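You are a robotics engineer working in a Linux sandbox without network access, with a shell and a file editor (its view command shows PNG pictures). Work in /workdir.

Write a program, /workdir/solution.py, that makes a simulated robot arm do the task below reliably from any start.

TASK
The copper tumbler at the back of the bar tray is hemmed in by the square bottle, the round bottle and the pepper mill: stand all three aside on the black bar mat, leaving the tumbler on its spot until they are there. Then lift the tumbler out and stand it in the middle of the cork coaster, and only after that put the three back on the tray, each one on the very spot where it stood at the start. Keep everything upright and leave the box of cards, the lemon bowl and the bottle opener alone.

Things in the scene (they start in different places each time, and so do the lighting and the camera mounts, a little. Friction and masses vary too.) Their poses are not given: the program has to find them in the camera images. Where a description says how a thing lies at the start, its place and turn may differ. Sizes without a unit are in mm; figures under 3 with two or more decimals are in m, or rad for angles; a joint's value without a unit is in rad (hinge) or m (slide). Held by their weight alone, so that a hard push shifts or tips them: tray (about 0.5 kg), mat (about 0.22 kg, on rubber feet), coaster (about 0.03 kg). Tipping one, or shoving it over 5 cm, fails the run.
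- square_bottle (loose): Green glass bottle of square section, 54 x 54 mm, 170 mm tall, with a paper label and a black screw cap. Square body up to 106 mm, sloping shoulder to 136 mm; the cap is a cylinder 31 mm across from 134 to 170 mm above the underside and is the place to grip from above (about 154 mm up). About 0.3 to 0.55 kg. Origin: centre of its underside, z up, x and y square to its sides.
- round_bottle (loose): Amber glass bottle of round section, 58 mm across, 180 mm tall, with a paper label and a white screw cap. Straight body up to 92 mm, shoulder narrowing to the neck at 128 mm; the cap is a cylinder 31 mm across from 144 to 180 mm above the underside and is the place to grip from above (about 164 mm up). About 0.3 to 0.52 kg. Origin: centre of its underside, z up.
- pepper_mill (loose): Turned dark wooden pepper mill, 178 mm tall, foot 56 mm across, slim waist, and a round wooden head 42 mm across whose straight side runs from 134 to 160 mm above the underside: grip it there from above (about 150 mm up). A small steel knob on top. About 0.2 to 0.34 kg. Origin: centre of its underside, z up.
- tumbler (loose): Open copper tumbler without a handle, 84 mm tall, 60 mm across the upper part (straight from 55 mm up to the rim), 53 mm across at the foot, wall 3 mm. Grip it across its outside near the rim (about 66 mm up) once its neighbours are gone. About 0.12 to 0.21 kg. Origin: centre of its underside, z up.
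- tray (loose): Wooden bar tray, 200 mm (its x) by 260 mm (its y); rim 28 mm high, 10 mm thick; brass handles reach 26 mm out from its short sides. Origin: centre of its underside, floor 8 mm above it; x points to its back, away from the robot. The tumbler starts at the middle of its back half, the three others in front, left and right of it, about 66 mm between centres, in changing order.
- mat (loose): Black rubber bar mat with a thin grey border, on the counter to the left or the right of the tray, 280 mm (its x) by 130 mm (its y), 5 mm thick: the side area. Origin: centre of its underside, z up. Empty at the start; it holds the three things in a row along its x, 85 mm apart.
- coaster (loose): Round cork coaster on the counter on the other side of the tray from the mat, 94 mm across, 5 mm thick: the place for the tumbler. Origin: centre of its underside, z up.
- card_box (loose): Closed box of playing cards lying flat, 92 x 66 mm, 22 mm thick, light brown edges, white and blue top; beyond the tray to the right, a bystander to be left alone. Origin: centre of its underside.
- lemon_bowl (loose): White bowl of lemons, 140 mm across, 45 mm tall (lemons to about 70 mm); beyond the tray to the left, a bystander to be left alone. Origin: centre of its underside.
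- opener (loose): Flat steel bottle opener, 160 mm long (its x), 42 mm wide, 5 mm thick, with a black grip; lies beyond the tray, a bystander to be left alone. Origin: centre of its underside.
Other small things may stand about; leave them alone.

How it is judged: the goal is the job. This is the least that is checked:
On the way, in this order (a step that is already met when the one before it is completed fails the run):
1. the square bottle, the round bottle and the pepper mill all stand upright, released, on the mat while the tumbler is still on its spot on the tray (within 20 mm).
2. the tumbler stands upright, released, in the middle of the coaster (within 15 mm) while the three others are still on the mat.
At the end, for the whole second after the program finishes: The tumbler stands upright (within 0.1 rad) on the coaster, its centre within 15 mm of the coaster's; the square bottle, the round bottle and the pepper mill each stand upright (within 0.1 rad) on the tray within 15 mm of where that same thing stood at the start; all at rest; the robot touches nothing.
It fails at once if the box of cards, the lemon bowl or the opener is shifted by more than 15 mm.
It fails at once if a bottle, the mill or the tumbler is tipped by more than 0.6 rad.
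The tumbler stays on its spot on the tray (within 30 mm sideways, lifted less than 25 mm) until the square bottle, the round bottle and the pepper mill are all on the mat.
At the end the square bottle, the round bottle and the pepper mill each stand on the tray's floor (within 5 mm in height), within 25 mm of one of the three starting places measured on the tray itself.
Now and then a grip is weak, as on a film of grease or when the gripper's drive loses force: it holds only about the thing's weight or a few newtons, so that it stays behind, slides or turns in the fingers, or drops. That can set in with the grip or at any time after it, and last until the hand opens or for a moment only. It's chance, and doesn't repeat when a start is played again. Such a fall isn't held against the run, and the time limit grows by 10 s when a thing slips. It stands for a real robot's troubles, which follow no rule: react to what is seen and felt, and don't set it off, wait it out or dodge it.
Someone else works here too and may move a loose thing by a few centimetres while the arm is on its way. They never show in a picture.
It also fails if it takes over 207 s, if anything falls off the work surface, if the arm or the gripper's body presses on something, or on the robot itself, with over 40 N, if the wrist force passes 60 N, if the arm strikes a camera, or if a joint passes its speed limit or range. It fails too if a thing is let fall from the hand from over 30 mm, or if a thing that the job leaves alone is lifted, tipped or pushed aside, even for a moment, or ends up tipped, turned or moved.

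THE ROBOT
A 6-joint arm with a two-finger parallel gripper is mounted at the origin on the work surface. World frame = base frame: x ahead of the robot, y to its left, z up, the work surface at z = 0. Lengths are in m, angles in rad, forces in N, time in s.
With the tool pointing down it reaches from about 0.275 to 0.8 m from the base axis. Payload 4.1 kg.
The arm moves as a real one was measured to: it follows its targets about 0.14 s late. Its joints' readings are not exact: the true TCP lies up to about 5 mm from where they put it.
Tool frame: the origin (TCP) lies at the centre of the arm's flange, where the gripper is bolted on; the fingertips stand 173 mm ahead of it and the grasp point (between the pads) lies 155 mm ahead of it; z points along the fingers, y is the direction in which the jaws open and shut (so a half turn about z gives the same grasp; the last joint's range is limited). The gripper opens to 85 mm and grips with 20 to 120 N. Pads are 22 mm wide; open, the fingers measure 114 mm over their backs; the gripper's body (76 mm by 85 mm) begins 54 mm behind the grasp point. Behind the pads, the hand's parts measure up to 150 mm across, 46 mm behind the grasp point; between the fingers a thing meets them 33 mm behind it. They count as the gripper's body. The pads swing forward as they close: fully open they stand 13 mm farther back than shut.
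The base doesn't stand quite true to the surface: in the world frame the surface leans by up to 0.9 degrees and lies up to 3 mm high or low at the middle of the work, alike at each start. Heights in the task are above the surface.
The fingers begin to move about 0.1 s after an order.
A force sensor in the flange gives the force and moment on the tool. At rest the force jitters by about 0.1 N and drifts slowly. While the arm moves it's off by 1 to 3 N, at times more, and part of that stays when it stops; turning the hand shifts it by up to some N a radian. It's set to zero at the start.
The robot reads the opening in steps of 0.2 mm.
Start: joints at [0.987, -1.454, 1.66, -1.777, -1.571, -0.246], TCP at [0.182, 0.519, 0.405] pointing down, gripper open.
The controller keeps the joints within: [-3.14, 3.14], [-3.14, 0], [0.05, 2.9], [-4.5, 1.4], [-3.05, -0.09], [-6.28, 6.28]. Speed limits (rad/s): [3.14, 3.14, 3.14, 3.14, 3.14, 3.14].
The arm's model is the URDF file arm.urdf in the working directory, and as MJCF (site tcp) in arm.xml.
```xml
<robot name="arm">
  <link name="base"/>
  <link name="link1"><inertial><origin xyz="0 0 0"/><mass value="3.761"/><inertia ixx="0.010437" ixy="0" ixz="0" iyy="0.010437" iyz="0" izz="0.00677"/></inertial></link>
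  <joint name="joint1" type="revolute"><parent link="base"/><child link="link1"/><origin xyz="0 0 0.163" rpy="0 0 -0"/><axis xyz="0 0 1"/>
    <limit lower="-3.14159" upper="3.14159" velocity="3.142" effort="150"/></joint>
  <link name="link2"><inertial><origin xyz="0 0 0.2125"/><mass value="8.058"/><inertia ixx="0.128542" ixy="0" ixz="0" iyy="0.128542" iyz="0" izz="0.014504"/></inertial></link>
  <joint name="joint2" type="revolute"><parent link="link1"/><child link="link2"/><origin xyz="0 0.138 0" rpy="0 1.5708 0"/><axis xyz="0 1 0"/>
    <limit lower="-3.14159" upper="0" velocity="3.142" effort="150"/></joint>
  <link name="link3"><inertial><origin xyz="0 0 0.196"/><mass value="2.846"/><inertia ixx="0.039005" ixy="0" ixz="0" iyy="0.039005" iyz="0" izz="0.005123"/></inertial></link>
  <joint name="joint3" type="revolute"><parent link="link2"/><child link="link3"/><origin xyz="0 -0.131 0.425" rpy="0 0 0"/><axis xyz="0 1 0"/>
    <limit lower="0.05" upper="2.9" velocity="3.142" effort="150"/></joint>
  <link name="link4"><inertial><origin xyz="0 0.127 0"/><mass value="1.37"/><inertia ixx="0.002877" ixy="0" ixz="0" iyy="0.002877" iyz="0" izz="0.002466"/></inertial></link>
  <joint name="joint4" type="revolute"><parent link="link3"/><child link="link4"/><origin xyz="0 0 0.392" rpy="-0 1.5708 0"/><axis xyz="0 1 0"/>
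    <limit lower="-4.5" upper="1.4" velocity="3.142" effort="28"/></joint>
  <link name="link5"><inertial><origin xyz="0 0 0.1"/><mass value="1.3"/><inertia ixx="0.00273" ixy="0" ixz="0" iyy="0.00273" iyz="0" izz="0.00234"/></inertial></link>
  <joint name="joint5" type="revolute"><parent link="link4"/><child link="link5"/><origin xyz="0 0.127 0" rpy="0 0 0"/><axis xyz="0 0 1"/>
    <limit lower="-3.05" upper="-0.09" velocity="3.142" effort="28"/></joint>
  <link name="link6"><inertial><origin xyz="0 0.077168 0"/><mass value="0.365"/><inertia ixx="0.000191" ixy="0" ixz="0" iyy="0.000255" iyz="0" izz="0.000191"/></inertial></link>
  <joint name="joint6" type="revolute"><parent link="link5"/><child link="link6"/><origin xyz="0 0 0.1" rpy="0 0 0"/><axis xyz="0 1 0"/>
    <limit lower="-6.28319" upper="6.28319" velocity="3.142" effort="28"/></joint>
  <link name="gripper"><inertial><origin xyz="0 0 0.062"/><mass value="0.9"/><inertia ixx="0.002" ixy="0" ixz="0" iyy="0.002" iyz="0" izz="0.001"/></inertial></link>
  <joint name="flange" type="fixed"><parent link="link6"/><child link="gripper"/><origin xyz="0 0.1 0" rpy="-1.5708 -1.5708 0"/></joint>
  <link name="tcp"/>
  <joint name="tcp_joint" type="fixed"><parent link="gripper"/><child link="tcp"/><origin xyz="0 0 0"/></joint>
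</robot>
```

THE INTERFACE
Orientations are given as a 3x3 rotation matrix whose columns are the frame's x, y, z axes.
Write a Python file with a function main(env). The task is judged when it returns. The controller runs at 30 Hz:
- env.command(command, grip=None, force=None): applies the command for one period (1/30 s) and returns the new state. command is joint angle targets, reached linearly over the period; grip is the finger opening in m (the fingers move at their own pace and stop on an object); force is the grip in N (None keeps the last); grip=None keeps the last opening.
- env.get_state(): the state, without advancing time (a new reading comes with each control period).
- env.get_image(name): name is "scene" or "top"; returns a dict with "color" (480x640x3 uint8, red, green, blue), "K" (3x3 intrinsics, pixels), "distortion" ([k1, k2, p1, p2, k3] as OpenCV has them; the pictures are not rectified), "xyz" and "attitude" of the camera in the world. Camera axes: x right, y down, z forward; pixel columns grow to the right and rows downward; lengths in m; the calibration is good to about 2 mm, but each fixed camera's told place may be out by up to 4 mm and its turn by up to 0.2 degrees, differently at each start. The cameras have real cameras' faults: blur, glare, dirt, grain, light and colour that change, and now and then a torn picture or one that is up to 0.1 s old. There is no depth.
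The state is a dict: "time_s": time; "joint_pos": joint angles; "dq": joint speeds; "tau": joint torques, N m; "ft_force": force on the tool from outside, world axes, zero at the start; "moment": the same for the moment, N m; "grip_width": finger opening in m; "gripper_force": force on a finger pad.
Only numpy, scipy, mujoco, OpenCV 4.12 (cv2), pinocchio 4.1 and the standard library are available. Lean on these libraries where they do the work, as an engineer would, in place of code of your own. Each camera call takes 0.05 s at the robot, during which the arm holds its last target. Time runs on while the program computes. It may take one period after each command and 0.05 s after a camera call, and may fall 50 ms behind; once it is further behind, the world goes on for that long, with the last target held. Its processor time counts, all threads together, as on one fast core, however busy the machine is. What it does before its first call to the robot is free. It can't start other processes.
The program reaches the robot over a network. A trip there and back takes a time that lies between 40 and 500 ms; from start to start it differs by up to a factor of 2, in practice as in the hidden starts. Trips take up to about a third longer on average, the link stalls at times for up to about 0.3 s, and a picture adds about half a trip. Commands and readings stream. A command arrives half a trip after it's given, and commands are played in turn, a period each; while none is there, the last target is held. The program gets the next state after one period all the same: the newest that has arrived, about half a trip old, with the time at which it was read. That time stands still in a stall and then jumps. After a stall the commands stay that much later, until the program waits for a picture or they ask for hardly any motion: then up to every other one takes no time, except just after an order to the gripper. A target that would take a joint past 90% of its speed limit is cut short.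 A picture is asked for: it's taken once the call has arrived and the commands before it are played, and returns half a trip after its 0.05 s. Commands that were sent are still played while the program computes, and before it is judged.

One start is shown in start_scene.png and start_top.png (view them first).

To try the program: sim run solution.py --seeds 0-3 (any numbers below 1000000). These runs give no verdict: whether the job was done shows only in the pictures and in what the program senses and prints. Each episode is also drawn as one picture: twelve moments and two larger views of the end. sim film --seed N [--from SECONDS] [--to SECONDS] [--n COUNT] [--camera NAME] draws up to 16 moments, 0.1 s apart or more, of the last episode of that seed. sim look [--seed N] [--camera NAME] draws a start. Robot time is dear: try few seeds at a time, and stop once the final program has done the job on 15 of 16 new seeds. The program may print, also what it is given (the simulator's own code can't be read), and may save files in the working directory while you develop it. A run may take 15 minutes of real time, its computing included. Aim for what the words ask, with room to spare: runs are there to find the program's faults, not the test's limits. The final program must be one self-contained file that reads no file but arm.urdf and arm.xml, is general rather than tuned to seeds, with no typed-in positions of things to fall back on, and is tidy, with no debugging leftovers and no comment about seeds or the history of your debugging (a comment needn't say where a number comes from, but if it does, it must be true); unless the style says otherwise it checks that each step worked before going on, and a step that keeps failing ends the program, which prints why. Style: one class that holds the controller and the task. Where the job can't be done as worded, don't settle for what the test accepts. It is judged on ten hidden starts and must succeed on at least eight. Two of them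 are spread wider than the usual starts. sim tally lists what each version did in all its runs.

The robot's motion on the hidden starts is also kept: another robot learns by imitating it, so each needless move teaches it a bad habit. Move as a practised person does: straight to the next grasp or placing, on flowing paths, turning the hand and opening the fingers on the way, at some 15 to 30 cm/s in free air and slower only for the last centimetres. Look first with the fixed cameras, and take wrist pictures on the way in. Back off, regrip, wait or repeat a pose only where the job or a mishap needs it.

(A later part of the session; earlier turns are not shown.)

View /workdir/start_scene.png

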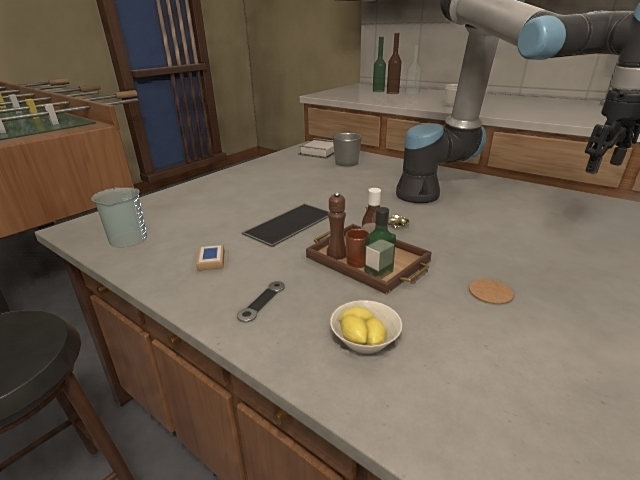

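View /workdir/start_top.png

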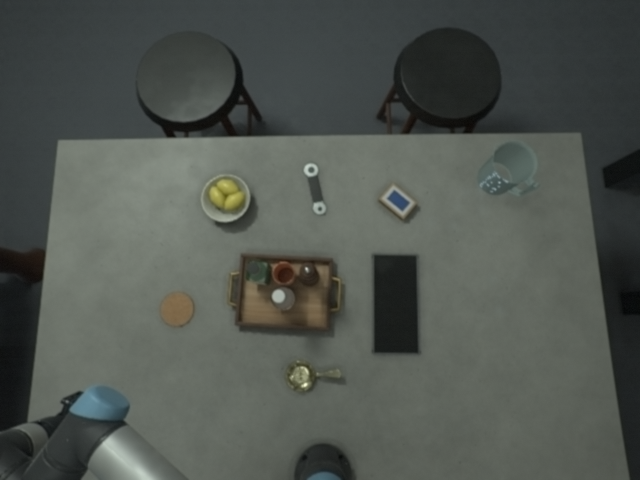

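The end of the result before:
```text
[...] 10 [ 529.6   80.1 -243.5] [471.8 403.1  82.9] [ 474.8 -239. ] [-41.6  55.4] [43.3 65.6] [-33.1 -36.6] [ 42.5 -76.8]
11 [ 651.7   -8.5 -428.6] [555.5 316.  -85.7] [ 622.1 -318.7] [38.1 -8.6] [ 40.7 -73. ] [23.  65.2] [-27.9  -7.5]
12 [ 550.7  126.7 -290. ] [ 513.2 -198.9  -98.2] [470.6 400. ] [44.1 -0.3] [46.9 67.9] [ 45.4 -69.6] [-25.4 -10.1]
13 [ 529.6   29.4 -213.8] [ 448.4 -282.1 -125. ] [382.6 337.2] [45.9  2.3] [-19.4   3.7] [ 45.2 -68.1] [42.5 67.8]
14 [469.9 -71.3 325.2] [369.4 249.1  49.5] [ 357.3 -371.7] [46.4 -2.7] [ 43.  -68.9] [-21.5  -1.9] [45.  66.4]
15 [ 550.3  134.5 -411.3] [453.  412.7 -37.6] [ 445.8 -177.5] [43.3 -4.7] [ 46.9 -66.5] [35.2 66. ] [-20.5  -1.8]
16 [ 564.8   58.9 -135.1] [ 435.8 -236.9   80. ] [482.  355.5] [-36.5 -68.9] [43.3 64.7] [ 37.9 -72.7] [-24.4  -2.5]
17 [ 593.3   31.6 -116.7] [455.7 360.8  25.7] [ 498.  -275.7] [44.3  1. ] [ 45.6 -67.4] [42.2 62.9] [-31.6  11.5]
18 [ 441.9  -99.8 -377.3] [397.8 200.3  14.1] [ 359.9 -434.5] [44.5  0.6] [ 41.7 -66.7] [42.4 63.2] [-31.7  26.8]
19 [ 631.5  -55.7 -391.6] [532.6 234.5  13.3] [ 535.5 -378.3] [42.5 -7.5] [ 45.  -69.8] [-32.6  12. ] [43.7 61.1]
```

```bash
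cd /workdir; sed -i 's/^SURFACE = .*/SURFACE = np.array([-0.0032, 0.007, 0.0055])  # the counter'"'"'s height is SURFACE @ (1, x, y)/; s/^import cv2/import cv2\nimport mujoco/' vis.py
cat > task.py <<'E'


# ---------------------------------------------------------------- paths

PERIOD = 1 / 30
SPEED, ACCELERATION = 0.28, 1.0
GRASP_POINT, FINGERTIPS = 0.155, 0.018  # from the flange, and on from the grasp point
CARRY_HEIGHT = 0.052  # of a carried thing's underside: clear of the tray's rim
GAP = 0.018  # kept between what moves and what stands

# Footprints are squares of half side `half` rounded by `radius`.
BODIES = {
    "square_bottle": SimpleNamespace(half=0.027, radius=0.001, top=0.170, grip=0.154, width=0.031, opening=0.060),
    "round_bottle": SimpleNamespace(half=0.0, radius=0.029, top=0.180, grip=0.164, width=0.031, opening=0.060),
    "pepper_mill": SimpleNamespace(half=0.0, radius=0.028, top=0.178, grip=0.153, width=0.042, opening=0.068),
    "tumbler": SimpleNamespace(half=0.0, radius=0.030, top=0.084, grip=0.066, width=0.060, opening=0.085),
    "lemon_bowl": SimpleNamespace(half=0.0, radius=0.075, top=0.075),
}
THREE = ("square_bottle", "round_bottle", "pepper_mill")
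MOVABLE = THREE + ("tumbler",)
FLOORS = {"tray": 0.008, "mat": 0.005, "coaster": 0.005}


def rotated(xy, angle):
    c, s = np.cos(angle), np.sin(angle)
    return np.asarray(xy) @ np.array([[c, s], [-s, c]])


def wrapped(angle, period):
    return (angle + period / 2) % period - period / 2


def box_distance(xy, half):
    return np.linalg.norm(np.maximum(np.abs(xy) - half, 0), axis=-1)


def clearance(name, yaw, xy, other, pose):
    """Free space between the footprints of a thing at xy and of another thing."""
    a, b = BODIES[name], BODIES[other]
    return box_distance(rotated(xy - pose[:2], -(yaw if a.half else pose[3])), a.half + b.half) - a.radius - b.radius


def stroke(distance, speed=SPEED, acceleration=ACCELERATION):
    """Share of a move that is done after each period, starting and stopping smoothly."""
    distance = max(abs(distance), 1e-4)
    speed = min(speed, np.sqrt(2 * acceleration * distance / np.pi))
    ramp = np.pi * speed / (2 * acceleration)
    steps = int(np.ceil((distance / speed + ramp) / PERIOD))
    t = (np.arange(steps) + 0.5) * PERIOD
    done = np.cumsum(1 - np.cos(np.pi * np.minimum(np.minimum(t, t[::-1]) / ramp, 1)))
    return done / done[-1]


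def arc_length(curve):
    steps = np.linalg.norm(np.diff(curve, axis=-2), axis=-1)
    return np.concatenate([np.zeros(steps.shape[:-1] + (1,)), np.cumsum(steps, axis=-1)], axis=-1)


def bezier(controls, count):
    t = np.linspace(0, 1, count)[:, None]
    return np.hstack([(1 - t) ** 3, 3 * t * (1 - t) ** 2, 3 * t ** 2 * (1 - t), t ** 3]) @ controls


def route(name, yaw, start, end, standing):
    """Shortest smooth way for a carried thing between the standing ones, or None if there is none."""
    chord = end - start
    angles = np.radians([0, 15, -15, 30, -30, 50, -50, 70, -70, 90, -90, 115, -115])
    arms = np.array([rotated(chord * share, angle) for share in (0.2, 0.35, 0.55) for angle in angles])
    controls = np.array([(start, start + a, end - b, end) for a in arms for b in arms[:9].tolist() + arms[13:22].tolist()])
    curves = bezier(controls, 40)
    along = arc_length(curves)
    bends = np.linalg.norm(np.diff(controls, 2, axis=1), axis=-1).sum(1)
    squeeze = np.zeros(len(curves))
    for other, pose in standing.items():
        free = clearance(name, yaw, curves, other, pose)
        wanted = np.minimum(GAP, np.minimum(free[:, :1] + 0.15 * along, free[:, -1:] + 0.15 * (along[:, -1:] - along)))
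        squeeze = np.maximum(squeeze, (wanted - free).max(1))
    best = np.argmin(along[:, -1] + 0.05 * bends + 30 * squeeze)
    return bezier(controls[best], 200) if squeeze[best] < 0.003 else None


def flight(start, end, curve, level, leave, arrive):
    """Hand poses that rise to a level, follow a curve and sink to the end as one flowing move.

    The hand starts along the curve once it is at height `leave`, and sinks once `arrive` of it is done.
    """
    along = arc_length(curve)
    rise, sink = stroke(level - start[2]), stroke(level - end[2], 0.2)
    travel = stroke(max(along[-1], 0.2 * abs(end[3] - start[3])))
    t_travel = np.argmax(start[2] + rise * (level - start[2]) >= leave - 1e-9) if leave > start[2] else 0
    t_sink = max(t_travel + np.argmax(travel >= arrive), t_travel + len(travel) - max(len(sink), int(0.8 * len(travel))))
    t = np.arange(max(len(rise), t_travel + len(travel), t_sink + len(sink)))
    rise, travel, sink = (np.interp(t - t0, np.arange(-1, len(s)), np.r_[0, s])
                          for s, t0 in ((rise, 0), (travel, t_travel), (sink, t_sink)))
    x, y = (np.interp(travel * along[-1], along, column) for column in curve.T)
    return np.c_[x, y, start[2] + rise * (level - start[2]) + sink * (end[2] - level),
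                 start[3] + travel * (end[3] - start[3])]


# ---------------------------------------------------------------- the robot and its job

GRIP_FORCE = 40
BALL = np.array([p for p in np.mgrid[-1:2, -1:2, -1:2].reshape(3, -1).T if p.any()], float)
BALL /= np.linalg.norm(BALL, axis=1, keepdims=True)


class Barkeeper:
    """Drives the arm, keeps track of the things with the two cameras, and does the job."""

    def __init__(self, env):
        self.env = env
        self.model = mujoco.MjModel.from_xml_path("arm.xml")
        self.data = mujoco.MjData(self.model)
        self.state = env.get_state()
        self.joints = np.array(self.state["joint_pos"])
        self.hand = self.hand_at(self.joints)  # the target: grasp point and the jaws' heading
        self.grip = self.state["grip_width"]
        self.poses = {}
        self.corrections = {camera: np.zeros(6) for camera in CAMERAS}
        self.offset = np.zeros(2)  # from where the cameras see a thing to where the arm finds it
        self.held = None
        self.fresh = {}

    # ---- arm

    def flange_at(self, joints):
        self.data.qpos[:] = joints
        mujoco.mj_kinematics(self.model, self.data)
        site = self.data.site("tcp")
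        return site.xpos.copy(), site.xmat.reshape(3, 3).copy()

    def hand_at(self, joints):
        position, axes = self.flange_at(joints)
        return np.r_[position + GRASP_POINT * axes[:, 2], np.arctan2(axes[1, 1], axes[0, 1])]

    def joints_for(self, hand):
        c, s = np.cos(hand[3]), np.sin(hand[3])
        wanted = np.array([[-s, c, 0], [c, s, 0], [0, 0, -1]])
        joints, jacobian = self.joints.copy(), np.zeros((6, 6))
        for _ in range(20):
            position, axes = self.flange_at(joints)
            error = np.r_[hand[:3] + [0, 0, GRASP_POINT] - position, Rotation.from_matrix(wanted @ axes.T).as_rotvec()]
            if np.abs(error).max() < 1e-5:
                return joints
            mujoco.mj_comPos(self.model, self.data)
            mujoco.mj_jacSite(self.model, self.data, jacobian[:3], jacobian[3:], self.model.site("tcp").id)
            joints += np.linalg.solve(jacobian, error)
        raise RuntimeError(f"{hand[:3].round(3)} is out of reach")

    def step(self, hand=None):
        if hand is not None:
            self.joints, self.hand = self.joints_for(hand), np.array(hand)
        self.state = self.env.command(self.joints, grip=self.grip, force=GRIP_FORCE)

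    def follow(self, path, alarm=lambda: False):
        """Stream a path; on an alarm brake along it and return False."""
        for i, hand in enumerate(path):
            self.step(hand)
            if alarm():
                for k in i + np.cumsum(np.linspace(1, 0, 7)[1:-1]):
                    self.step([np.interp(k, np.arange(len(path)), column) for column in path.T])
                return False
        return True

    def vertical(self, z, speed=0.2, acceleration=0.6):
        change = z - self.hand[2]
        return self.hand + np.outer(stroke(change, speed, acceleration), [0, 0, change, 0])

    def robot_parts(self):
        """Convex lumps that cover the arm and the hand at the target."""
        position, axes = self.flange_at(self.joints)
        o = {i: self.data.body(f"link{i}").xpos for i in range(2, 7)}
        elbow = o[2] + 0.425 * self.data.body("link2").xmat.reshape(3, 3)[:, 2]
        limbs = [(o[2], elbow, 0.07), (elbow, o[3], 0.07), (o[3], o[4], 0.055), (o[4], o[5], 0.055),
                 (o[5], o[6], 0.055), (o[6], position, 0.052), (position, position + 0.06 * axes[:, 2], 0.048)]
        parts = [np.vstack([a + r * BALL, b + r * BALL]) for a, b, r in limbs]
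        gap = 500 * self.state["grip_width"]
        finger = np.vstack([block((-20, 20), (15, gap + 38), (85, 115)), block((-13, 13), (gap, gap + 17), (135, 173))])
        return parts + [position + (finger * [1, side, 1]) @ axes.T for side in (1, -1)]

    # ---- seeing

    def view(self, camera):
        picture = self.env.get_image(camera)
        self.state = self.env.get_state()
        return make_view(camera, picture, self.corrections[camera], self.robot_parts())

    def survey(self):
        """Find everything in both cameras and bring the two into agreement."""
        for _ in range(3):
            views = [self.view(camera) for camera in CAMERAS]
            self.poses, scores = find_all(views)
            if min(scores.values()) > 0.33:
                self.corrections = {view.camera: view.correction for view in views}
                return
        raise RuntimeError(f"cannot find the {min(scores, key=scores.get)}")

    def look(self, camera, tag):
        views = [self.view(camera)]
        trace("look", tag=tag, camera=camera, poses={k: v.copy() for k, v in self.poses.items()}, held=self.held,
              hand=self.hand.copy(), robot=views[0].robot, corrections=self.corrections)

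    # ---- handling

    def standing(self, but=None):
        return {name: pose for name, pose in self.poses.items() if name in BODIES and name != but}

    def hand_for(self, name, pose, heading):
        """The hand's pose when it grips a thing that stands at a pose."""
        return np.r_[placed(np.array([[0, 0, BODIES[name].grip]]), pose)[0] + [*self.offset, 0], heading]

    def heading_for(self, name, places):
        """The jaws' heading that keeps the open hand clear of the neighbours with the least turning."""
        headings = self.hand[3] + np.radians(np.arange(-90, 91, 5))
        cost = np.abs(headings - self.hand[3])
        body = BODIES[name]
        for other, pose in self.standing(name).items():
            if BODIES[other].top > body.grip - 2 * FINGERTIPS:
                radius, half = (0.021, (0.065, 0.02)) if name in THREE else (BODIES[other].radius + BODIES[other].half, (0.075, 0.04))
                for xy in places:
                    free = np.array([box_distance(rotated(pose[:2] - xy, -h), half) for h in headings]) - radius
                    cost += 100 * np.maximum(0.025 - free, 0)
        return headings[np.argmin(cost)]

    def reach(self, end, opening):
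        """Take the empty hand over whatever stands in the way to a pose, setting the fingers as it goes."""
        line = np.linspace(self.hand[:2], end[:2], 50)
        floor = np.zeros(len(line))
        leave = 0
        for name, pose in self.standing().items():
            top = surface_height(pose) + pose[2] + BODIES[name].top + FINGERTIPS
            near = np.linalg.norm(line - pose[:2], axis=1) < 0.085 + BODIES[name].radius + BODIES[name].half
            floor[near] = np.maximum(floor[near], top + GAP)
            if near[0]:
                leave = max(leave, top)
        level = max(floor.max() + 0.012, self.hand[2], end[2])
        blocked = np.flatnonzero(floor > end[2] + 0.003)
        path = flight(self.hand, end, line, level, leave, blocked[-1] / len(line) if len(blocked) else 0)
        half = len(path) // 2
        self.follow(path[:half])
        self.grip = opening
        self.follow(path[half:])

    def pick(self, name, goal):
        body = BODIES[name]
        heading = self.heading_for(name, (self.poses[name][:2], goal()[:2]))
        grasp = self.hand_for(name, self.poses[name], heading)
        self.reach(grasp + [0, 0, body.top - body.grip + FINGERTIPS + 0.02, 0], body.opening)
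        self.look("scene", "hover " + name)
        self.follow(self.vertical(grasp[2]))
        self.grip = 0.0
        trace("close", name=name)
        self.step()
        self.look("top", "closing " + name)
        self.settle_fingers()
        self.held = name
        return self.holding()

    def settle_fingers(self):
        widths = []
        for _ in range(45):
            self.step()
            widths.append(self.state["grip_width"])
            if len(widths) > 3 and self.state["gripper_force"] > 0.5 * GRIP_FORCE and np.ptp(widths[-3:]) < 0.0005:
                return

    def holding(self):
        return abs(self.state["grip_width"] - BODIES[self.held].width) < 0.006

    def carry(self, name, goal):
        pose, standing = self.poses[name], self.standing(name)
        for height in [CARRY_HEIGHT] + sorted(p[2] + BODIES[n].top + 0.03 for n, p in standing.items()):
            taller = {n: p for n, p in standing.items() if p[2] + BODIES[n].top > height - 0.02}
            end = self.hand_for(name, np.r_[goal[:2], CARRY_HEIGHT, 0], self.hand[3])
            curve = route(name, pose[3], self.hand[:2] - self.offset, end[:2] - self.offset, taller)
            if curve is not None:
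                break
        level = end[2] + height - CARRY_HEIGHT
        trace("carry", name=name, height=height)
        ok = self.follow(flight(self.hand, end, curve + self.offset, level, level - 0.008, 0.99 * (height > CARRY_HEIGHT)), lambda: not self.holding())
        self.poses[name] = np.r_[goal[:2], CARRY_HEIGHT, pose[3]]
        return ok

    def place(self, name, goal):
        if not self.carry(name, goal()):
            raise RuntimeError("lost " + name)
        self.look("scene", "above " + name)
        end = self.hand_for(name, goal(), self.hand[3])
        trace("lower", name=name, end=end)
        self.follow(self.vertical(end[2] + 0.003))
        base = self.state["ft_force"][2]
        while self.state["ft_force"][2] < base + 3 and self.hand[2] > end[2] - 0.008:
            self.step(self.hand - [0, 0, 0.006 * PERIOD, 0])
        trace("open", name=name)
        self.grip = BODIES[name].opening
        self.step()
        self.poses[name] = np.r_[goal()[:3], self.poses[name][3]]
        self.held = None
        self.look("top", "opening " + name)
        while self.state["grip_width"] < BODIES[name].width + 0.01:
            self.step()

    def move(self, name, goal):
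        if not self.pick(name, goal):
            raise RuntimeError("missed " + name)
        self.place(name, goal)

    def spot(self, support, xy):
        pose = self.poses[support]
        return np.r_[pose[:2] + rotated(xy, pose[3]), FLOORS[support], pose[3]]

    def run(self):
        self.survey()
        tray = self.poses["tray"]
        homes = {name: rotated(self.poses[name][:2] - tray[:2], -tray[3]) for name in THREE}
        order = sorted(THREE, key=lambda name: abs(self.poses[name][1] - self.poses["mat"][1]))
        for name, x in zip(order, (0.085, 0, -0.085)):
            self.move(name, lambda: self.spot("mat", (x, 0)))
        self.move("tumbler", lambda: self.spot("coaster", (0, 0)))
        for name in order[::-1]:
            self.move(name, lambda: self.spot("tray", homes[name]))
        self.follow(self.vertical(self.hand[2] + 0.08))
        self.look("scene", "end")


def main(env):
    try:
        Barkeeper(env).run()
    except RuntimeError as reason:
        print("Stopped:", reason)
E
cat >> vis.py <<'E'


def find_all(views):
    """Poses and scores of all the things, from one view of each camera; corrects the views' camera poses."""
    poses, scores = {}, {}

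    def find(name, views, centre, reach, step, turns=(0,)):
        trials, marks = search(views, poses, name, np.array(centre, float), reach, step, turns)
        poses[name], scores[name] = trials[0], marks[0]

    top, middle = views[:1], [*WORK_AREA.mean(0), 0]
    find("tray", top, middle, (0.21, 0.23), 0.014, np.linspace(-0.75, 0.75, 11))
    find("tray", top, poses["tray"], 0.018, 0.003, np.linspace(-0.12, 0.12, 7))
    find("mat", top, middle, (0.26, 0.56), 0.018, np.linspace(-0.45, 0.45, 7))
    find("mat", top, poses["mat"], 0.018, 0.003, np.linspace(-0.12, 0.12, 7))
    find("lemon_bowl", top, poses["tray"] + [0.25, 0.15, 0, 0], (0.22, 0.36), 0.012)
    find("coaster", views, middle, (0.3, 0.58), 0.01)
    find("coaster", views, poses["coaster"], 0.012, 0.003)
    for name in 2 * ("round_bottle", "square_bottle", "tumbler", "pepper_mill"):
        find(name, views, poses["tray"] + [0, 0, 0.008, 0], (0.1, 0.12), 0.005)
    find("tray", views, poses["tray"], 0.018, 0.003, np.linspace(-0.06, 0.06, 5))
    find("square_bottle", views, poses["square_bottle"], 0.006, 0.003, np.arange(-4, 4) * np.pi / 16)
    names = [name for name in poses if name != "lemon_bowl"]
    poses = refine(top, poses, names, reaches=(2, 1.5))[0]
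    return refine(views, poses, names, cameras=True, reaches=(4, 3, 3, 2, 2, 1.5, 1.5))[0], scores
E
cat > rec.py <<'E'


import pickle as _pk
_LOG = dict(steps=[], pics=[], ev=[])
def trace(kind, **k):
    _LOG['ev'].append(dict(kind=kind, step=len(_LOG['steps']), pic=len(_LOG['pics']) - 1, **k))
class _Rec:
    def __init__(s, e): s.e = e
    def get_state(s): return s.e.get_state()
    def get_image(s, n):
        p = s.e.get_image(n); _LOG['pics'].append((n, p, len(_LOG['steps']), s.e.get_state()['time_s'])); return p
    def command(s, q, grip=None, force=None):
        st = s.e.command(q, grip=grip, force=force); _LOG['steps'].append((np.array(q), grip, st)); return st
_main = main
def main(env):
    try: _main(_Rec(env))
    finally:
        k = '%d' % (_LOG['pics'][0][1]['xyz'][0] * 1e8); print('KEY', k)
        _pk.dump(_LOG, open('d/run_%s.pkl' % k, 'wb'))
E
cat > go.sh <<'E'
cat vis.py task.py rec.py > dev.py
sim run dev.py --seeds $1 > last.log; grep -v -e KEY -e printed: last.log
python - <<'P'
import re,os
for s,k in re.findall(r'seed (\d+):(?:.|\n)*?KEY (\d+)',open('last.log').read()): os.rename(f'd/run_{k}.pkl',f'd/r{s}.pkl')
P
E
bash go.sh 0-1
```

```text
seed 0: ran (59.9 s, 0.85 s of it while the program computed)
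  peaks (forces smoothed over 0.04 s; joint_speed as a share of its limit): {'wrist_N': 42.93, 'joint_speed': 0.33}
seed 1: ran (59.42 s, 0.83 s of it while the program computed)
  peaks (forces smoothed over 0.04 s; joint_speed as a share of its limit): {'wrist_N': 18.87, 'joint_speed': 0.54}
seed 0 drawn, picture: /workdir/pics/film_22_0.png
seed 1 drawn, picture: /workdir/pics/film_22_1.png
2 run
```

View /workdir/pics/film_22_0.png

```bash
cd /workdir; python -c "import matplotlib" ; cat > an.py <<'E'
import pickle,sys,numpy as np,mujoco,cv2
np.set_printoptions(precision=1,suppress=True,linewidth=220)
m=mujoco.MjModel.from_xml_path('arm.xml');D=mujoco.MjData(m)
def fk(q):
    D.qpos[:]=q;mujoco.mj_kinematics(m,D);s=D.site('tcp');return s.xpos+.155*s.xmat.reshape(3,3)[:,2]
def load(s):
    L=pickle.load(open(f'd/r{s}.pkl','rb'));S=L['steps']
    L['c']=np.array([fk(x[0]) for x in S]);L['p']=np.array([fk(x[2]['joint_pos']) for x in S])
    for k,n in (('t','time_s'),('f','ft_force'),('m','moment'),('w','grip_width'),('g','gripper_force')): L[k]=np.array([x[2][n] for x in S])
    return L
def plot(L,fn,a=0,b=None):
    sl=slice(a,b);t=L['t'][sl]
    rows=[('z mm',[L['c'][sl,2]*1e3,L['p'][sl,2]*1e3],(50,300)),('speed',[np.r_[0,np.linalg.norm(np.diff(L[k][sl],axis=0),axis=1)]*30 for k in 'cp'],(0,.5)),('F',list(L['f'][sl].T),(-10,10)),('M',list(L['m'][sl].T),(-1,1)),('w,g',[L['w'][sl]*1e3,L['g'][sl]],(0,90))]
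    W,H=1900,230;im=np.full((H*len(rows),W,3),255,np.uint8);X=lambda x:(x-t[0])/(t[-1]-t[0])*(W-1)
    for r,(n,ys,(lo,hi)) in enumerate(rows):
        cv2.putText(im,f'{n} {lo}..{hi}',(5,r*H+15),0,.5,(0,0,0));cv2.line(im,(0,r*H),(W,r*H),(0,0,0));cv2.line(im,(0,r*H+H//2),(W,r*H+H//2),(220,220,220))
        for y,c in zip(ys,((0,0,255),(0,160,0),(255,0,0))): cv2.polylines(im,[np.int32(np.c_[X(t),r*H+H-np.clip((y-lo)/(hi-lo),0,1)*H])],False,c)
    for x in range(int(t[0])+1,int(t[-1])+1): cv2.putText(im,str(x),(int(X(x)),im.shape[0]-3),0,.35,(0,0,0))
    cv2.imwrite(fn,im)
if __name__=='__main__':
    L=load(sys.argv[1]);a,b=(np.searchsorted(L['t'],[float(x) for x in sys.argv[2:4]]) if len(sys.argv)>2 else (0,None))
    plot(L,'pics/plot.png',a,b)
E
python an.py 0; python - <<'E'
from an import *
for s in (0,1):
  L=load(s)
  for e in L['ev']:
    if e['kind']=='lower': end=e['end'];i0=e['step']
    if e['kind']=='open':
        i=e['step'];print(s,e['name'],end[:3]*1e3,'cmd',((L['c'][i-1,2]-end[2])*1e3).round(1));print('   z',(L['p'][i-10:i+12,2]-end[2])*1e3);print('   f',L['f'][i-10:i+12,2])
E
```

View /workdir/pics/plot.png

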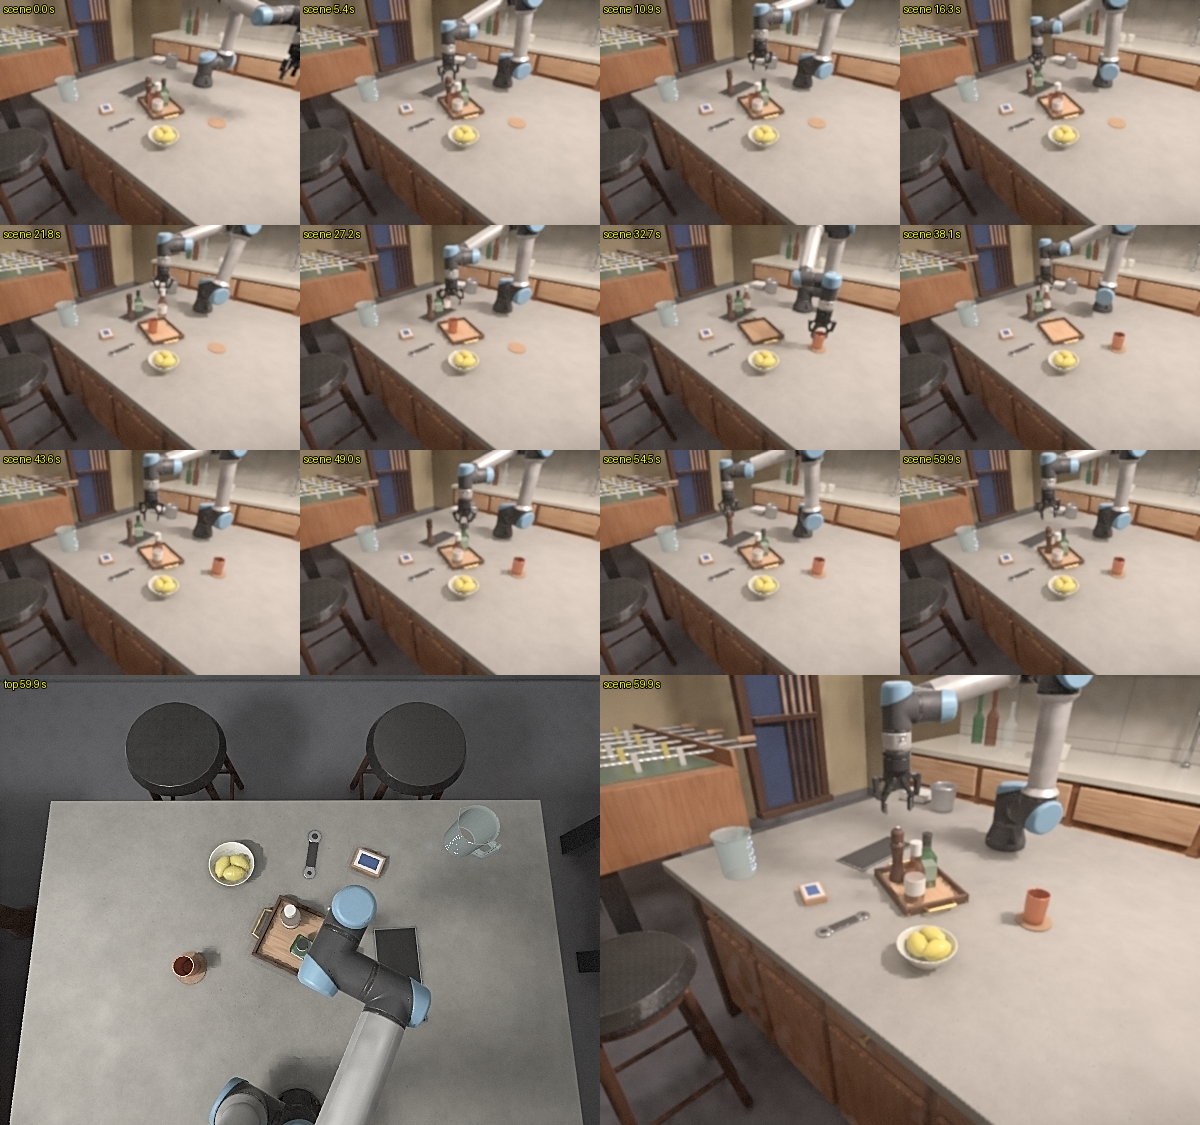

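```text
0 pepper_mill [ 472.2 -301.3  156.5] cmd -0.8
   z [ 2.4  2.3  2.   1.8  1.6  1.3  1.1  0.9  0.7  0.6  0.6 -0.4 -0.6 -0.7 -0.7 -0.8 -0.8 -0.8 -0.8 -0.7 -0.5 -0.1]
   f [-1.8 -1.7 -1.9 -2.  -2.  -2.2 -2.1 -2.3  0.2  2.9  4.8  0.8  0.4  0.4  0.6  0.6  0.2  0.3  0.4  0.1 -0.1 -0.6]
0 square_bottle [ 387.3 -305.6  156.8] cmd -0.8
   z [ 2.4  2.1  1.8  1.7  1.5  1.3  1.   0.8  0.6  0.5  0.5 -0.5 -0.5 -0.5 -0.7 -0.8 -0.8 -0.8 -0.8 -0.8 -0.8 -0.8]
   f [-4.6 -4.1 -4.3 -4.2 -4.4 -4.3 -4.  -4.  -4.1  1.8  2.1  0.1  0.1  0.1  0.4  0.1  0.2 -0.3  0.1 -0.2  0.4  0. ]
0 round_bottle [ 302.3 -309.9  166.2] cmd -3.2
   z [ 0.9  0.9  0.7  0.6  0.4  0.2  0.  -0.2 -0.4 -0.5 -0.5 -2.5 -2.9 -3.1 -3.1 -3.2 -3.2 -3.2 -3.2 -3.1 -2.9 -2.4]
   f [-3.2 -3.2 -3.1 -3.2 -3.4 -2.9 -3.3 -3.  -2.8  2.8  4.1 -0.   0.6  0.2  0.2  0.4  0.   0.4  0.5  0.4 -0.3 -0.1]
0 tumbler [410.7 315.6  72.4] cmd -2.6
   z [ 1.3  1.1  0.8  0.6  0.4  0.2  0.  -0.2 -0.4 -0.5 -0.5 -2.2 -2.3 -2.4 -2.5 -2.6 -2.6 -2.6 -2.6 -2.5 -2.3 -2. ]
   f [-1.3 -0.9 -1.1 -1.6 -1.2 -0.9 -0.9 -1.4 -1.1  5.4  8.1 -0.7 -0.1  0.5  0.2  0.6  0.7  0.3  0.3  0.4  0.5 -0.6]
0 round_bottle [549.9  14.6 172.7] cmd -0.2
   z [ 3.3  2.9  2.8  2.4  2.3  1.9  1.7  1.4  1.2  1.   1.   0.1 -0.1 -0.1 -0.1 -0.2 -0.2 -0.2 -0.2 -0.1  0.1  0.6]
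   f [-4.  -3.6 -3.3 -3.2 -3.4 -3.  -3.1 -3.7 -3.7  0.7  1.4 -0.2  0.5  0.2  0.5  0.4  0.4  0.5  0.2  0.1 -0.2 -0.4]
0 square_bottle [463.4 -16.2 162. ] cmd -1.4
   z [ 1.8  1.5  1.3  1.1  0.8  0.7  0.5  0.2  0.1  0.  -0.1 -1.1 -1.1 -1.3 -1.3 -1.4 -1.4 -1.4 -1.4 -1.4 -1.3 -1.2]
   f [-4.2 -4.7 -4.5 -4.  -3.7 -4.3 -4.2 -4.2 -1.3  1.   4.5 -0.2  0.1  0.3  0.3  0.5  0.7 -0.   0.4 -0.  -0.3 -0.5]
0 pepper_mill [ 494.7 -103.3  160.7] cmd -1.6
   z [ 1.6  1.4  1.2  1.   0.8  0.5  0.4  0.1  0.  -0.1 -0.2 -1.3 -1.4 -1.5 -1.5 -1.6 -1.6 -1.6 -1.6 -1.6 -1.5 -1.1]
   f [-1.7 -1.3 -1.5 -1.4 -1.3 -1.7 -1.9 -1.7 -1.6  3.9  6.1  0.8  0.5  0.4  0.4  0.4  0.6  0.2  0.6  0.7 -0.  -0.2]
1 pepper_mill [ 470.2 -254.2  156.7] cmd -0.6
   z [ 2.4  2.3  2.   1.8  1.6  1.4  1.1  0.9  0.7  0.6  0.6 -0.1 -0.4 -0.5 -0.6 -0.6 -0.6 -0.6 -0.6 -0.5 -0.2  0.3]
   f [-2.2 -2.7 -2.8 -2.2 -2.3 -3.  -2.7 -2.8 -1.5  1.2  3.1  0.4  0.5  0.6  0.8  0.7  0.7  0.5  0.5  0.4  0.5 -0.1]
1 square_bottle [ 385.2 -251.9  157.1] cmd -0.4
   z [ 2.7  2.4  2.2  1.9  1.7  1.6  1.3  1.1  0.9  0.7  0.7  0.  -0.2 -0.3 -0.3 -0.4 -0.4 -0.4 -0.3 -0.2  0.3  1.1]
   f [-4.7 -4.3 -4.7 -4.5 -4.2 -4.1 -3.8 -4.  -4.1  0.2  2.9  1.   0.4  0.5  0.8  0.4  0.4  0.4  0.6  0.3  0.4 -0.3]
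1 round_bottle [ 300.2 -249.6  166.5] cmd -1.2
   z [ 1.8  1.6  1.4  1.2  1.   0.8  0.6  0.4  0.2  0.1 -0.1 -0.7 -1.  -1.1 -1.1 -1.2 -1.2 -1.2 -1.1 -1.1 -0.6  0.3]
   f [-3.6 -3.5 -2.3 -3.  -3.  -2.4 -3.  -2.9 -3.   0.3  5.3 -0.7  0.5  0.7  0.5  0.6  0.5  0.6 -0.  -0.2 -0.8 -0.7]
1 tumbler [367.2 385.3  72.5] cmd -1.8
   z [ 1.3  1.1  0.9  0.7  0.5  0.3  0.1 -0.1 -0.3 -0.5 -0.5 -1.3 -1.6 -1.7 -1.7 -1.8 -1.8 -1.8 -1.7 -1.6 -1.2 -0.4]
   f [-1.3 -1.3 -1.2 -1.2 -1.2 -1.2 -1.7 -1.2 -1.4  2.8  6.7  0.7  0.5  0.8  0.5  0.5  0.5  1.   0.6  0.6  0.6 -0.3]
1 round_bottle [483.9 181.4 173.2] cmd -1.0
   z [ 2.5  2.1  1.9  1.7  1.4  1.1  1.   0.8  0.6  0.5  0.5 -0.5 -0.8 -0.9 -1.  -1.  -1.  -1.  -1.  -0.8 -0.4 -0.1]
   f [-3.1 -3.3 -2.9 -3.3 -3.  -2.8 -2.9 -2.9 -3.1  2.1  4.1  0.8  0.8  1.7  1.1  0.9  1.1  0.9  0.7  0.4  0.3 -0.1]
1 square_bottle [451.6  96.4 162.5] cmd -1.2
   z [ 1.7  1.6  1.4  1.1  0.9  0.8  0.5  0.4  0.2 -0.1 -0.1 -0.9 -1.  -1.1 -1.2 -1.2 -1.2 -1.2 -1.1 -1.  -0.5  0.3]
   f [-3.5 -3.8 -3.6 -3.5 -3.7 -3.3 -3.3 -3.2 -3.5  1.3  2.5 -0.   0.4 -0.   0.6  0.9  0.3  0.4  0.1 -0.1  0.2 -0.3]
1 pepper_mill [536.8  59.9 161.9] cmd -1.2
   z [ 1.9  1.5  1.4  1.2  1.   0.8  0.6  0.4  0.3  0.   0.  -0.8 -1.  -1.1 -1.1 -1.2 -1.2 -1.2 -1.2 -1.1 -1.  -0.7]
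   f [-2.2 -2.4 -2.3 -2.2 -2.8 -2.5 -2.6 -2.6 -2.6  1.5  3.8  0.1  0.6  0.7  0.8  0.8  0.6  0.8  1.1  0.4 -0.1 -0.1]
Traceback (most recent call last):
  File "<string>", line 1, in <module>
    import matplotlib
ModuleNotFoundError: No module named 'matplotlib'
```

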